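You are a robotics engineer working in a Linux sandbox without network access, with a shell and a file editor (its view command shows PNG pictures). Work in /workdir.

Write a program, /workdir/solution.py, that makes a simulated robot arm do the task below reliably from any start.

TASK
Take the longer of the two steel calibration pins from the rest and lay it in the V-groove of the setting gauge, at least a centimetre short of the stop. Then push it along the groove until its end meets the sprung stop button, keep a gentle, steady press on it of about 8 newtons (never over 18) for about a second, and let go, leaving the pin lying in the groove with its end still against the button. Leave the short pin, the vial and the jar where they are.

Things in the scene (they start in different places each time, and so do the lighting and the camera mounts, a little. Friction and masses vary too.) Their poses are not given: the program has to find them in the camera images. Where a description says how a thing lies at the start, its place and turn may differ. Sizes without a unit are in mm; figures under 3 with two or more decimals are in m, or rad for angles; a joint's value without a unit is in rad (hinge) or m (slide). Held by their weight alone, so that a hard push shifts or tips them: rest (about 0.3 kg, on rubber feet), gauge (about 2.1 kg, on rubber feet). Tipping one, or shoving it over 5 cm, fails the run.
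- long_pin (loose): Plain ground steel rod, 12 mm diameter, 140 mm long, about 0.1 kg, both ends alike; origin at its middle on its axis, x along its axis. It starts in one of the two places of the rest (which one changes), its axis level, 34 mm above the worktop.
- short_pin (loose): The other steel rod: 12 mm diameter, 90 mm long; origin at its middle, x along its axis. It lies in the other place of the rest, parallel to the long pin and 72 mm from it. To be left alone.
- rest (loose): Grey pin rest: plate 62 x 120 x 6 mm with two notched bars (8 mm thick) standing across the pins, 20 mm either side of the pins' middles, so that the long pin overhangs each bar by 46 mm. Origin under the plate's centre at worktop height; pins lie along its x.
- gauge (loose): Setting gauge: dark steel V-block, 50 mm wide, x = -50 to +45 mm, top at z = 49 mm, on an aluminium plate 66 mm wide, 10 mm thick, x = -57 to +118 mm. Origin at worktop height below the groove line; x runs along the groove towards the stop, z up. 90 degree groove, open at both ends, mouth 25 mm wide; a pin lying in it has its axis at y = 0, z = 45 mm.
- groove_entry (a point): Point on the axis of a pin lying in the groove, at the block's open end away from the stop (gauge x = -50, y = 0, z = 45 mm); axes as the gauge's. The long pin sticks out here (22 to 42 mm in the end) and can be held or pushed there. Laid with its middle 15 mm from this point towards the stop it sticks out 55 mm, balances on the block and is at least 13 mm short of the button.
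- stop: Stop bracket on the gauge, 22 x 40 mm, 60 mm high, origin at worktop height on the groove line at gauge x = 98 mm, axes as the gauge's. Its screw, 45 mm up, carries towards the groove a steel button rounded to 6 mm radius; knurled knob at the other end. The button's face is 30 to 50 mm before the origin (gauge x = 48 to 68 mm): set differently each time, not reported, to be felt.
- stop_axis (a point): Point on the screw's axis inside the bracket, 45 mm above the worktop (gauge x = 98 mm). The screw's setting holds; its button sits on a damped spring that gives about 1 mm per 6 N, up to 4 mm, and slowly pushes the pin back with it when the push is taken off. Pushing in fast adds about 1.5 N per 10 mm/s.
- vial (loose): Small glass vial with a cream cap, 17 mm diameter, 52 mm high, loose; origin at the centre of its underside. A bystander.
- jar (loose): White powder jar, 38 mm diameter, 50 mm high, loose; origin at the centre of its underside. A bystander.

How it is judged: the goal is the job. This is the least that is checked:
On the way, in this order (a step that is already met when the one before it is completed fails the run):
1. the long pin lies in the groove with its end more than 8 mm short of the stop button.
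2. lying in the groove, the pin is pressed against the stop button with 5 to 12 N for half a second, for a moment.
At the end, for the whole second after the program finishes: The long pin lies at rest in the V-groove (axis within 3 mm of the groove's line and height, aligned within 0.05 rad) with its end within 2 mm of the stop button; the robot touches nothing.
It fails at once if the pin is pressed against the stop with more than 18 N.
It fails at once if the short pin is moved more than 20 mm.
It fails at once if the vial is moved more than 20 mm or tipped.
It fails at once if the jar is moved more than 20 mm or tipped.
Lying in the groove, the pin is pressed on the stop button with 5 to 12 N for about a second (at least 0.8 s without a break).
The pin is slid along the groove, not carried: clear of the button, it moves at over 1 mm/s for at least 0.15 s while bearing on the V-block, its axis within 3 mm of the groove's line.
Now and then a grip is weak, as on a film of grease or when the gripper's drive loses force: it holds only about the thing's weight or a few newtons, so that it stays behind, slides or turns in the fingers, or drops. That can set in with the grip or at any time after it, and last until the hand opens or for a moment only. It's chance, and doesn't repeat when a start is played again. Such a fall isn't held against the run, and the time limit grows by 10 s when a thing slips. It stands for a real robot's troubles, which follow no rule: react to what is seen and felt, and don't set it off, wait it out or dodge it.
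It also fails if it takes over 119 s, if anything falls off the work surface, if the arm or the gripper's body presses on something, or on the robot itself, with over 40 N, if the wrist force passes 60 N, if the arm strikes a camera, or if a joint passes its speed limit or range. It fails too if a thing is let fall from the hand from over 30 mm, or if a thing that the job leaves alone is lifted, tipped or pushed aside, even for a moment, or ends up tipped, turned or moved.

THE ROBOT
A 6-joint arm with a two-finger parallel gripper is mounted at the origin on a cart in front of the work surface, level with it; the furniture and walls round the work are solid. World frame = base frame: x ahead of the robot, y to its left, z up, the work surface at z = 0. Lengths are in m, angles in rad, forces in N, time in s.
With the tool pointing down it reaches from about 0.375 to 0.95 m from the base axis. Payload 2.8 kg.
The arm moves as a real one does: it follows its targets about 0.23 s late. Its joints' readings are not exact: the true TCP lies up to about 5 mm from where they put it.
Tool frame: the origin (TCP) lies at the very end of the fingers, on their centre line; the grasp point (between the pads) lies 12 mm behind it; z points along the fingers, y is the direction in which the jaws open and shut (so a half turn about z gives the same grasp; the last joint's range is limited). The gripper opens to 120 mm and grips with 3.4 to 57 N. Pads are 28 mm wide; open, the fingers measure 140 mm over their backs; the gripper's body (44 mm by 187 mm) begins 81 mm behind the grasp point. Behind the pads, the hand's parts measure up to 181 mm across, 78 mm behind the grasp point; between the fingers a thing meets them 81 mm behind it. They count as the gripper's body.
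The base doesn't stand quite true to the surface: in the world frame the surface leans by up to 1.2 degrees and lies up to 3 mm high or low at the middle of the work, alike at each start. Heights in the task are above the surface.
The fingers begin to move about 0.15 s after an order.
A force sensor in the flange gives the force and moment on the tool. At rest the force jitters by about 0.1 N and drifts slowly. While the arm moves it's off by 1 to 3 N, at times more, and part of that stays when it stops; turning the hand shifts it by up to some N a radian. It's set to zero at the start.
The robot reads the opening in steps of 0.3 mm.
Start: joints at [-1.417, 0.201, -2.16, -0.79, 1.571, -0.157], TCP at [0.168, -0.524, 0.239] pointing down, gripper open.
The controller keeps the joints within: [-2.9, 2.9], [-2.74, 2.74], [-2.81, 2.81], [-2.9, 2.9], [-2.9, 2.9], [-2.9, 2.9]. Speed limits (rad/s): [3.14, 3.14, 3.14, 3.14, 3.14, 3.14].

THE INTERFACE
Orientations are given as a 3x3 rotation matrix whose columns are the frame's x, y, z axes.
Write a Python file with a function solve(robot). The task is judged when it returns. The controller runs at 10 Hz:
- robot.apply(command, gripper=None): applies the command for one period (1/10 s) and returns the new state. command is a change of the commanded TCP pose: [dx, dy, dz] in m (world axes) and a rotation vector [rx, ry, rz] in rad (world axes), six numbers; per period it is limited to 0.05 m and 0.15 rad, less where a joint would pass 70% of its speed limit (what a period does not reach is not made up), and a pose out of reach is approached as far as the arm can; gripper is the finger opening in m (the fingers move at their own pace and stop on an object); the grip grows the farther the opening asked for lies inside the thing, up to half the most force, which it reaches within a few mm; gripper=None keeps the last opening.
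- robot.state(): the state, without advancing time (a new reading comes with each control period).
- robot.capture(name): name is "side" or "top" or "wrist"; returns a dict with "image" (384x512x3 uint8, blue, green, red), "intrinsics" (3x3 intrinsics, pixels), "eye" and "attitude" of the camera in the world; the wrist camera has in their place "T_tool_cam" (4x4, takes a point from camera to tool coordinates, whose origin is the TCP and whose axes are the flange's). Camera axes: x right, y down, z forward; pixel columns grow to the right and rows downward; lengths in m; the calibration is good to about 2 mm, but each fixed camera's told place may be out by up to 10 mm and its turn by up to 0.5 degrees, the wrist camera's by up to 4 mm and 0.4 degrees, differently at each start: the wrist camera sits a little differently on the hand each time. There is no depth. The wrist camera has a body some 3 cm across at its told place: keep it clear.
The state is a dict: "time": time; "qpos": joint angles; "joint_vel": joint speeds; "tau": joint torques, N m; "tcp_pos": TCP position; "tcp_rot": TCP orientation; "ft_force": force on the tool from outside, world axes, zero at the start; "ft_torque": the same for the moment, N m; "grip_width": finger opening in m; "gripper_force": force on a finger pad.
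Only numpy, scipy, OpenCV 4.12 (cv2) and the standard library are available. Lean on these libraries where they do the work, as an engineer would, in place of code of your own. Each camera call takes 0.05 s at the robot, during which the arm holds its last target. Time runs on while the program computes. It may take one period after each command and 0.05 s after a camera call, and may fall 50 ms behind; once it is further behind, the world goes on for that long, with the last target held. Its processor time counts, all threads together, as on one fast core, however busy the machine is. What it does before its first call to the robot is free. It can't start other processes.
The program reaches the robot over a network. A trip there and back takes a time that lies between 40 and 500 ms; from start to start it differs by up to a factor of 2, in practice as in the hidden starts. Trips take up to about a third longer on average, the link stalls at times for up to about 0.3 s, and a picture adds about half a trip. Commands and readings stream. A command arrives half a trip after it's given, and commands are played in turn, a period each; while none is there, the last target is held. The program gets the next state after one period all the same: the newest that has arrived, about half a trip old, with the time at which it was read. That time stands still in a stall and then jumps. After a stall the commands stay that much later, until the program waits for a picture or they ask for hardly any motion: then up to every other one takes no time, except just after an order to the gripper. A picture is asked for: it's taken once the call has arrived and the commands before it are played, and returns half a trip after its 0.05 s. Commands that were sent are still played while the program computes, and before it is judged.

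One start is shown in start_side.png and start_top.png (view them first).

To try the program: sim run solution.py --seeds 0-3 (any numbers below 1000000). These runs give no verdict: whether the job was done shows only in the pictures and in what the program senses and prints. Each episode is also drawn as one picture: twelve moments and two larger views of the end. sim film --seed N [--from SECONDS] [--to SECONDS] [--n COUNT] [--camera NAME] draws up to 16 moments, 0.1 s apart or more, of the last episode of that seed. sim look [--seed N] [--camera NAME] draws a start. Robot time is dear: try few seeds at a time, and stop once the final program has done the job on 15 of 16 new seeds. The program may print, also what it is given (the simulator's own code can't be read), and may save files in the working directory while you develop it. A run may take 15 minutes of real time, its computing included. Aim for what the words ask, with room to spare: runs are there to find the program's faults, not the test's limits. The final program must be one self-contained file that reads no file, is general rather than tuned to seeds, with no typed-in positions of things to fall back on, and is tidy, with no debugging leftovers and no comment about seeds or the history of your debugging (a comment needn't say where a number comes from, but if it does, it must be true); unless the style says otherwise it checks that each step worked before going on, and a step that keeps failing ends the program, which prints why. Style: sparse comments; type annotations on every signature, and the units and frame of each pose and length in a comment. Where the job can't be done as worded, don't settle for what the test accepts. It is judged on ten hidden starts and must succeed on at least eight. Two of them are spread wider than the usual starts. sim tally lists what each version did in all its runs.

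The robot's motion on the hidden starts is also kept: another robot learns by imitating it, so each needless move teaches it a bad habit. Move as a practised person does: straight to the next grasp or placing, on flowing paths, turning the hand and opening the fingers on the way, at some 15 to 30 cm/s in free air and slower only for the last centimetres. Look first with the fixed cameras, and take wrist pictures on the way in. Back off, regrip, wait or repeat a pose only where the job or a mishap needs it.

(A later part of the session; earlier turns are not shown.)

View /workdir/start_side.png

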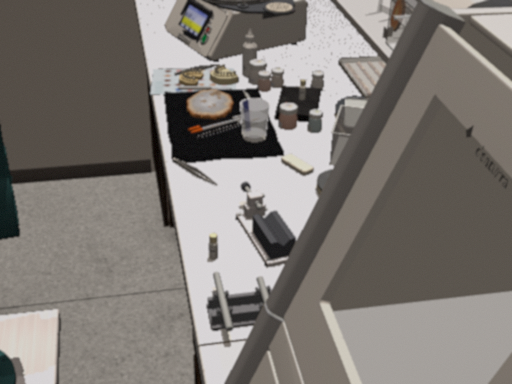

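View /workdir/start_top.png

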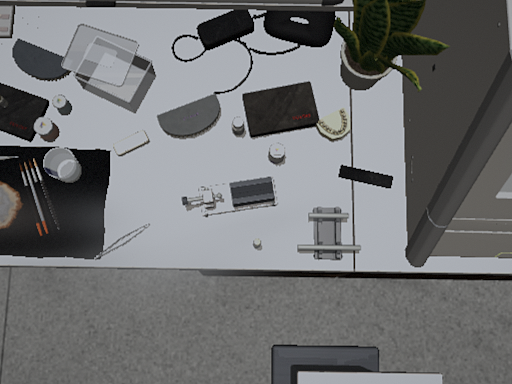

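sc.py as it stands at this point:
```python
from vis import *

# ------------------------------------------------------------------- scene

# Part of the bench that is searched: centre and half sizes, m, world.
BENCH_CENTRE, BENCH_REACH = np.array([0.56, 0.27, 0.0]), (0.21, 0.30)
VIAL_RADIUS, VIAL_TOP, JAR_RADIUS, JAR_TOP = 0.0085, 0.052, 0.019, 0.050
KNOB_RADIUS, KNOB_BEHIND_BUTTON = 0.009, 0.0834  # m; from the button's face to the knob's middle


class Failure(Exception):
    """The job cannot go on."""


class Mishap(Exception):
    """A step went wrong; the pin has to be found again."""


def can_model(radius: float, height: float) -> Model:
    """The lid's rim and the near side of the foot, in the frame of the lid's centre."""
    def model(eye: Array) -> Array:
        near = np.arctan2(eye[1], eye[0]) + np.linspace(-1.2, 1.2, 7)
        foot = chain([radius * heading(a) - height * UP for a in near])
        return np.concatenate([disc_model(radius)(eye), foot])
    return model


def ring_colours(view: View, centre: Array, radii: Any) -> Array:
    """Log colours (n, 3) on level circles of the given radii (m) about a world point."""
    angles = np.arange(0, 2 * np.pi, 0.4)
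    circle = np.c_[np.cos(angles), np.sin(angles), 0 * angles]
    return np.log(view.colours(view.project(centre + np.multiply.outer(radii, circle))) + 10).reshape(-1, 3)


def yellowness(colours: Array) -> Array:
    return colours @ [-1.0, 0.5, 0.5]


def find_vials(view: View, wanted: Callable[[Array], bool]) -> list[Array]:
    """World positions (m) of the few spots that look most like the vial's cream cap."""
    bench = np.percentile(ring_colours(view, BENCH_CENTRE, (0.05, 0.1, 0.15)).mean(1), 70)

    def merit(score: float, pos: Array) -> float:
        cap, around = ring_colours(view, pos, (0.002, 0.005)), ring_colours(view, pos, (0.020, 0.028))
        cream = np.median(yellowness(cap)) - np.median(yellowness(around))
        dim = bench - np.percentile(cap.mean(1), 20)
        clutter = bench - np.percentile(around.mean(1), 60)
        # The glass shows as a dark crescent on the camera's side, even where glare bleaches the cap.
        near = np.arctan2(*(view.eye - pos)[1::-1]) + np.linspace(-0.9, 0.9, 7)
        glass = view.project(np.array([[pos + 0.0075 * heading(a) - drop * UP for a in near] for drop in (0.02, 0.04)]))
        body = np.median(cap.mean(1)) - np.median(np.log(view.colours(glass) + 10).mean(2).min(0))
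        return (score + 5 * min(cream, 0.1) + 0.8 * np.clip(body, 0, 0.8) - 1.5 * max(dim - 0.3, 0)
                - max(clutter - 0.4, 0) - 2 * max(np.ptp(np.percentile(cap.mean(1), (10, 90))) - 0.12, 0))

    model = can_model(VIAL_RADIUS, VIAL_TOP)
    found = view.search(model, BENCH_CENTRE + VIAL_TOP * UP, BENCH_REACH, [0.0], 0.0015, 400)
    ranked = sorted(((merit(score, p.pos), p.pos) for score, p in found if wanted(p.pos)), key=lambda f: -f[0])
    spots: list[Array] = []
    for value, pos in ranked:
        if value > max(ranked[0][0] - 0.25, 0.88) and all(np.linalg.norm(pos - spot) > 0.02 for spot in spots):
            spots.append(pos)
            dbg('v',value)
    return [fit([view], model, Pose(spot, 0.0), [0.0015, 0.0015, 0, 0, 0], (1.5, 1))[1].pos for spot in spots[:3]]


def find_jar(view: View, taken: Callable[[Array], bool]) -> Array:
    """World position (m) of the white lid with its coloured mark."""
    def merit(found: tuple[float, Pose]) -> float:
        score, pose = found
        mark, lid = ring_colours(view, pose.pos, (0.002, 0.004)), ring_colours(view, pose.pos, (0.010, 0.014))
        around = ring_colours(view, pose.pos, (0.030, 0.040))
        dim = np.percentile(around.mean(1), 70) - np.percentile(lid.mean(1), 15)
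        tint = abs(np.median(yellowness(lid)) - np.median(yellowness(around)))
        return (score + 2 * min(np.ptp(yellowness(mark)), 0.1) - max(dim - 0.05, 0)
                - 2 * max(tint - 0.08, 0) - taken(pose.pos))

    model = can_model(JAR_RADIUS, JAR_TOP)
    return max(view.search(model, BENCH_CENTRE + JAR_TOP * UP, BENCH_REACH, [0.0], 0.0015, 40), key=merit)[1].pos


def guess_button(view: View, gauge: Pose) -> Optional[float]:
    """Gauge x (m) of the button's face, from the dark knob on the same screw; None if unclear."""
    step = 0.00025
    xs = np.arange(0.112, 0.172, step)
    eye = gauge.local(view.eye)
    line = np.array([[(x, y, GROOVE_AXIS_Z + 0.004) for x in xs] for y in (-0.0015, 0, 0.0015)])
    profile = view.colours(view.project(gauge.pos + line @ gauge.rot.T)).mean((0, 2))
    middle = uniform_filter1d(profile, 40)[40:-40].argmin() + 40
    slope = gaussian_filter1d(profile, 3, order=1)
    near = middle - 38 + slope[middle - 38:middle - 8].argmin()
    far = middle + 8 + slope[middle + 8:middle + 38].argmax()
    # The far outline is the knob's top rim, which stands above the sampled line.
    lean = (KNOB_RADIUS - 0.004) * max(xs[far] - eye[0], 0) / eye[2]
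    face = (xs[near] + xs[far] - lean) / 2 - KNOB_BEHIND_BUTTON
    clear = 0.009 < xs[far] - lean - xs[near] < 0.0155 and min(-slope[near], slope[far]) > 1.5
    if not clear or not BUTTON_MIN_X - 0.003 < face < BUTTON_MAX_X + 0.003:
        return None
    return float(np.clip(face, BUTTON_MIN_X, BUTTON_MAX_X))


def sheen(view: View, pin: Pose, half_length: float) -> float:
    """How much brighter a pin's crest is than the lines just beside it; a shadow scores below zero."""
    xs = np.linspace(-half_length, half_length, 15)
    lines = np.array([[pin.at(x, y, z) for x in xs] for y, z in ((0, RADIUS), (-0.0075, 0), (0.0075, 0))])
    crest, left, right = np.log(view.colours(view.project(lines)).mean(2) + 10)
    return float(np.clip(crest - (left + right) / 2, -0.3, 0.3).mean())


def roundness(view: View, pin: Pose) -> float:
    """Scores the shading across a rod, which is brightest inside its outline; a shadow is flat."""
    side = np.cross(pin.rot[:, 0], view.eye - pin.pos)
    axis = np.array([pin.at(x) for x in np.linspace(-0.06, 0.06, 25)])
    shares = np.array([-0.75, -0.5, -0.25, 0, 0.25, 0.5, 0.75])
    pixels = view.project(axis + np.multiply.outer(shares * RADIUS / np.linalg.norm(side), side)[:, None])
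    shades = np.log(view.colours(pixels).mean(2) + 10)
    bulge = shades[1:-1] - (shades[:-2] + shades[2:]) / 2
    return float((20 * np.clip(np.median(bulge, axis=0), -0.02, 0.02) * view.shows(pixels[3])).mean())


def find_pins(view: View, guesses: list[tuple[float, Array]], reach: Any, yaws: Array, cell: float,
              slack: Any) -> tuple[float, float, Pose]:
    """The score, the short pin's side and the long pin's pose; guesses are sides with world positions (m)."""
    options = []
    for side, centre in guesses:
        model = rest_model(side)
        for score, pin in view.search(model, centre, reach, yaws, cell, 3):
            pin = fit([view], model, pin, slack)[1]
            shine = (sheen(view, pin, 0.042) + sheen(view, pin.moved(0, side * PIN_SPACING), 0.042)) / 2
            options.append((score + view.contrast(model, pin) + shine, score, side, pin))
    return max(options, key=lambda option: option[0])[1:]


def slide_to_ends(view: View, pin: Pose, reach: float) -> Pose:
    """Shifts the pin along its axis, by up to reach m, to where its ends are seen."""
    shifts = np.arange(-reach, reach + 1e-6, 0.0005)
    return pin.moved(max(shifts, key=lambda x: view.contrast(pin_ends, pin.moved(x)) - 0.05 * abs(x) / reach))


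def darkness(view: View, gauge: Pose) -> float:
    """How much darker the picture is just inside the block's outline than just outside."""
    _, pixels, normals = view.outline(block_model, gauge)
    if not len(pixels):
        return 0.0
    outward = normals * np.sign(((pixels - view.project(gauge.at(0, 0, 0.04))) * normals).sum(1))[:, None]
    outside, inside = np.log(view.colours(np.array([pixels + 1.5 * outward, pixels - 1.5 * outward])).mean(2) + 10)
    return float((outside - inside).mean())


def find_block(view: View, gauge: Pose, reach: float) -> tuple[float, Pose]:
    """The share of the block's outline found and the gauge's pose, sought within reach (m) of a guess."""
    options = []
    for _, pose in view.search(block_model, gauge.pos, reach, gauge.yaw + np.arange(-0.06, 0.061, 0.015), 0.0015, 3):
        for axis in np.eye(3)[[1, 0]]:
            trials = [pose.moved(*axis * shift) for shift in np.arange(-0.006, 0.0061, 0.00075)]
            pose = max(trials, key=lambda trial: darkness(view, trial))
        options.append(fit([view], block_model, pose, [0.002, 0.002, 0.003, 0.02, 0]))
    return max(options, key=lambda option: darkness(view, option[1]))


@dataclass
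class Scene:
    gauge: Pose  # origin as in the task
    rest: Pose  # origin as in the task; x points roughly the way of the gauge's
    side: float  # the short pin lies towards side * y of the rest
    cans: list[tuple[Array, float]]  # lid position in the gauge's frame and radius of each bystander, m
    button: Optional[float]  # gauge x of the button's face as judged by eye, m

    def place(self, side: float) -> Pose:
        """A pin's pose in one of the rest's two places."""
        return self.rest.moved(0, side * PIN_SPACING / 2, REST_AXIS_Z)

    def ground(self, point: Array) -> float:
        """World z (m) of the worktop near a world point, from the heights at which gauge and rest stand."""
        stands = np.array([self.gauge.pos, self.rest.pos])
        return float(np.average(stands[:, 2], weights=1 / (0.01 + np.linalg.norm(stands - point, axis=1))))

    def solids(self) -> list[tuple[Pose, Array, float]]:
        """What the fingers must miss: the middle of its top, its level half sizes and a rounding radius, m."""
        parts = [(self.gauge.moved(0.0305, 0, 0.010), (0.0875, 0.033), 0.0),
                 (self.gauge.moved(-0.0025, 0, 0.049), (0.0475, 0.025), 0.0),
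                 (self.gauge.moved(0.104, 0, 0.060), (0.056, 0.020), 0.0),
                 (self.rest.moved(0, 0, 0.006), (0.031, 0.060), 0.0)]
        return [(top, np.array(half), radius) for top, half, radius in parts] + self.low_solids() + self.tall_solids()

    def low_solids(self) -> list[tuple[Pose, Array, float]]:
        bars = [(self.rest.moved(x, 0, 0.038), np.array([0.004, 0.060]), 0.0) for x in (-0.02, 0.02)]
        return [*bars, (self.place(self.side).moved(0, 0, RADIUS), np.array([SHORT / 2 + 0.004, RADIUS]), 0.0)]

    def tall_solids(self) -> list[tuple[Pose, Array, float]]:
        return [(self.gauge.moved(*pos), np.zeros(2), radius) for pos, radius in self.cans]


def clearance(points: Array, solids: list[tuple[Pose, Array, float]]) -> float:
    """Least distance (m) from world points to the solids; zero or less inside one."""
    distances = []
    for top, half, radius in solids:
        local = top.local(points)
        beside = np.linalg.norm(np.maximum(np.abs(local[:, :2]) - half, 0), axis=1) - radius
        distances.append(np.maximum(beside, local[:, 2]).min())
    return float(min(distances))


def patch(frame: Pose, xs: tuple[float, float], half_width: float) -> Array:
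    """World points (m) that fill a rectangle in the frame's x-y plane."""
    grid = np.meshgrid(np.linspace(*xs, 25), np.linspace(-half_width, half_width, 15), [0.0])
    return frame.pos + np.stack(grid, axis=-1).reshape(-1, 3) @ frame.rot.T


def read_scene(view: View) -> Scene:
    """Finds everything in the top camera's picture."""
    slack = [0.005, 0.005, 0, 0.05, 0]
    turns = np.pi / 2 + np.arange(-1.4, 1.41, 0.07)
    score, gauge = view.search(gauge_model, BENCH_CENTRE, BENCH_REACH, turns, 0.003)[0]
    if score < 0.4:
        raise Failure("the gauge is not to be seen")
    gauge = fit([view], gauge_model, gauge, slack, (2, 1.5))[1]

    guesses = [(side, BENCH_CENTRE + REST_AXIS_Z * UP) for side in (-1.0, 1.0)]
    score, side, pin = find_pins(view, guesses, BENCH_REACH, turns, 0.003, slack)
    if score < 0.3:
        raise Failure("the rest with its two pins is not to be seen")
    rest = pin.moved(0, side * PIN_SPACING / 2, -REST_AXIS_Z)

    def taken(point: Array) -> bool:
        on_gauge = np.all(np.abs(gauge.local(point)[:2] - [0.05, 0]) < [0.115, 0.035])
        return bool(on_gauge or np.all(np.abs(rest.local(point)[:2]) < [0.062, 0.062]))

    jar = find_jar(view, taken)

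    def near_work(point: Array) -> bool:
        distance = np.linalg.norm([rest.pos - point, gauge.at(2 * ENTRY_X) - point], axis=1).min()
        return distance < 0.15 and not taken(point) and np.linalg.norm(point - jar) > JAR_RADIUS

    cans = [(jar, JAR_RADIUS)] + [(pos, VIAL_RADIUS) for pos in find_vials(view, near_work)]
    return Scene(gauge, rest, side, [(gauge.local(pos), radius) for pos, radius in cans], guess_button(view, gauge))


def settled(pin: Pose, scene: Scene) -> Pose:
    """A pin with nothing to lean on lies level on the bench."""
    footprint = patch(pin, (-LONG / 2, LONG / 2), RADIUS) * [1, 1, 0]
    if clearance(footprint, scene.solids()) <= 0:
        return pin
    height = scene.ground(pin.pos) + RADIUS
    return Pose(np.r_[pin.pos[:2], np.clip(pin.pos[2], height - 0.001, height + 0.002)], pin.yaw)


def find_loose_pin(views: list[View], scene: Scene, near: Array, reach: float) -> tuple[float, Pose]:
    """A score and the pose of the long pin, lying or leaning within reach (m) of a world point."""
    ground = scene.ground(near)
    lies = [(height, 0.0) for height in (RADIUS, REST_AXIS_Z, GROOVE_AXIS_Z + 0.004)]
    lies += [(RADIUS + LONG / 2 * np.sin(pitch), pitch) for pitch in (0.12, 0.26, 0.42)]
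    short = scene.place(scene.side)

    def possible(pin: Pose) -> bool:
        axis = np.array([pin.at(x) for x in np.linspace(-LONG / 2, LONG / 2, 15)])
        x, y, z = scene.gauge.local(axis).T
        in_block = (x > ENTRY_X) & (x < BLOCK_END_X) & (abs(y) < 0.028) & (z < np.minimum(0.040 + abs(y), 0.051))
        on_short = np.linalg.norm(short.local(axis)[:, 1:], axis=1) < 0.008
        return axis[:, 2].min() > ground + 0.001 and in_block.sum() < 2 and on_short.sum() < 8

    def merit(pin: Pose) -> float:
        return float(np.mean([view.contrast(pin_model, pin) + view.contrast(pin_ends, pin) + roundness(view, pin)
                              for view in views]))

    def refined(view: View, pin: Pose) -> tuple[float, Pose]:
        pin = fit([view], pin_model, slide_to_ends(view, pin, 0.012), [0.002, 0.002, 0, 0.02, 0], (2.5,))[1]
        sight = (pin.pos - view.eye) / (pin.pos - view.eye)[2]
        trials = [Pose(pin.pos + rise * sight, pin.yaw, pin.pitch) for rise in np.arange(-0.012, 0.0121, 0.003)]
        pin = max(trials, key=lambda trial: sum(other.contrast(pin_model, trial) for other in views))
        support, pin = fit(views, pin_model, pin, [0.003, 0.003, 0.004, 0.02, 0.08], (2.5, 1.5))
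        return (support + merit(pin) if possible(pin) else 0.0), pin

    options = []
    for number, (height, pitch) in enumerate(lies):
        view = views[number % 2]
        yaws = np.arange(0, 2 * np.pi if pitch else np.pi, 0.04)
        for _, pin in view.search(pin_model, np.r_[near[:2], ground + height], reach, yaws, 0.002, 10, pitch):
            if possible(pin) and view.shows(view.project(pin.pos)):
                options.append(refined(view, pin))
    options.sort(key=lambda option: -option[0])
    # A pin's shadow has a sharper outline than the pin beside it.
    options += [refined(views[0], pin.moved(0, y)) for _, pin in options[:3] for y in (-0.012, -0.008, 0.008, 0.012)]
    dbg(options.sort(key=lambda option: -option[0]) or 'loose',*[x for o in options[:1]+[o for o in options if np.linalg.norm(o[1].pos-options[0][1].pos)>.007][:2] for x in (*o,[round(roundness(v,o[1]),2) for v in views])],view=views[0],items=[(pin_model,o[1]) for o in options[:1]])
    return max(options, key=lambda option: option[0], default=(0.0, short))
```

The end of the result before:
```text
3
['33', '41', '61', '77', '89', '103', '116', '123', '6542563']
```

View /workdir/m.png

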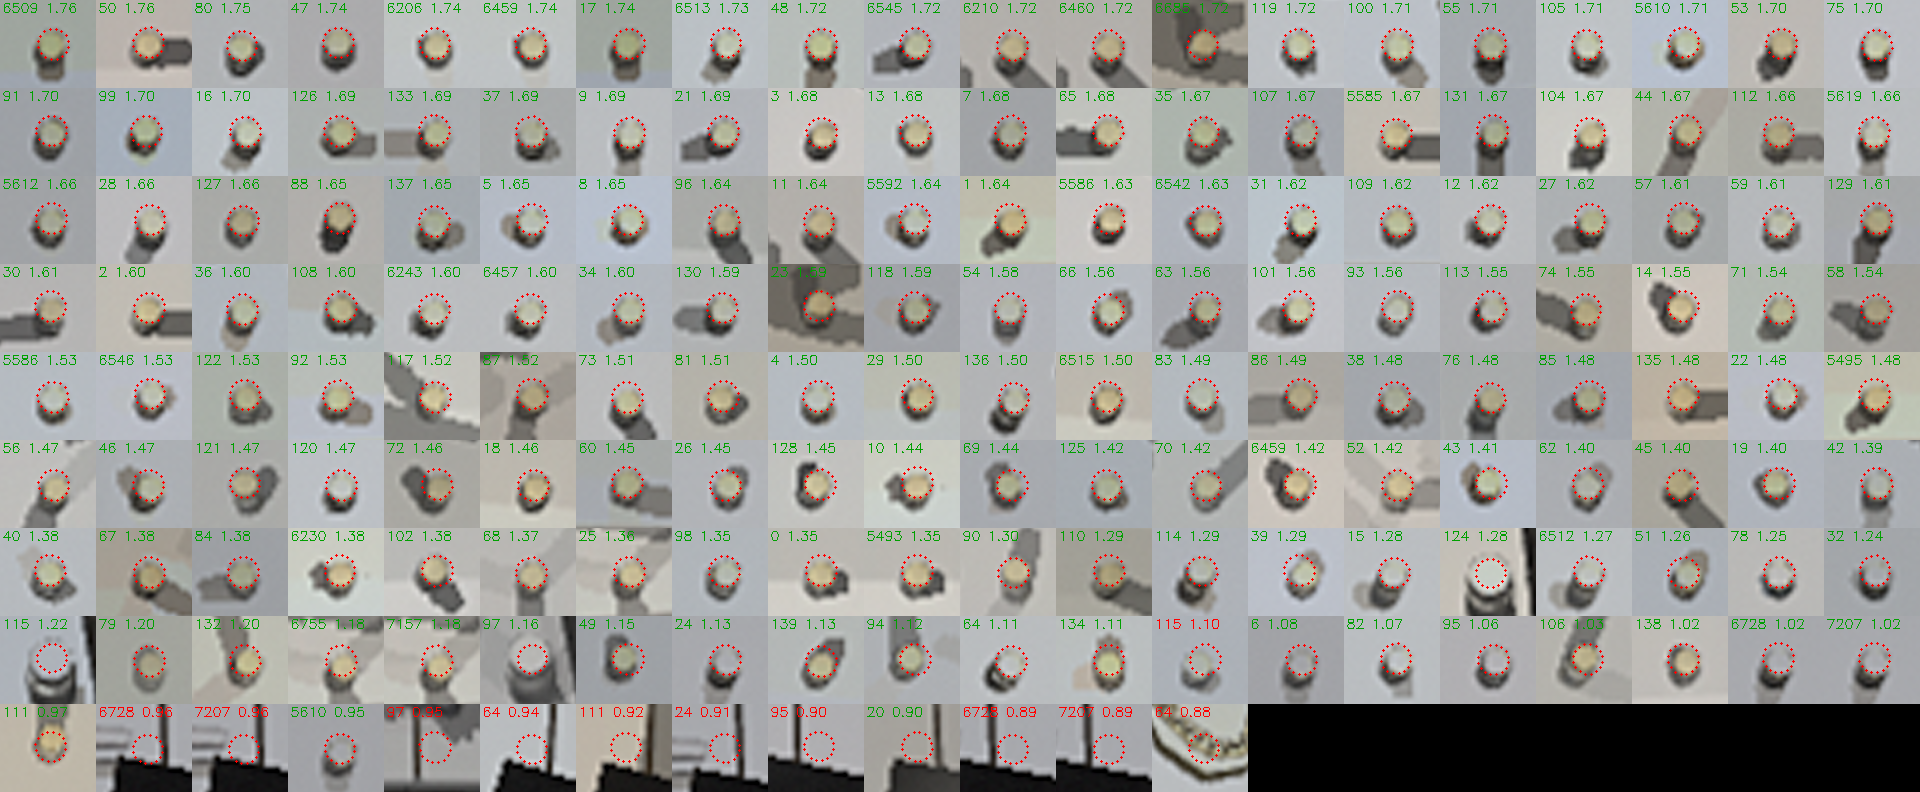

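```bash
cd /workdir && python - <<'E'
s=open('sc.py').read()
s=s.replace("if value > max(ranked[0][0] - 0.25, 0.88) and all(np.linalg.norm(pos - spot) > 0.02 for spot in spots):","least = max(ranked[0][0] - 0.25, 1.0) if spots else 0.88\n        if value > least and all(np.linalg.norm(pos - spot) > 0.02 for spot in spots):")
s=s.replace("            dbg('v',value)\n","")
open('sc.py','w').write(s)
import pickle,glob,numpy as np
for f in sorted(glob.glob('d/run_*')):
    L,P,R,S=pickle.load(open(f,'rb'))
    i=[k for k,l in enumerate(L) if l[2]['gripper_force']>1]
    if not i: continue
    j=i[0];e=next((k for k in range(j,len(L)) if L[k][1] and L[k][1]>.015),len(L))
    print(f[6:13],' '.join(f"{L[k][2]['gripper_force']:.0f}" for k in range(j,e)),'|',[r.split('<')[1].split('>')[0] for r in R if r.startswith('held')][:2])
E
```

```text
Traceback (most recent call last):
  File "<stdin>", line 11, in <module>
IndexError: list index out of range
```

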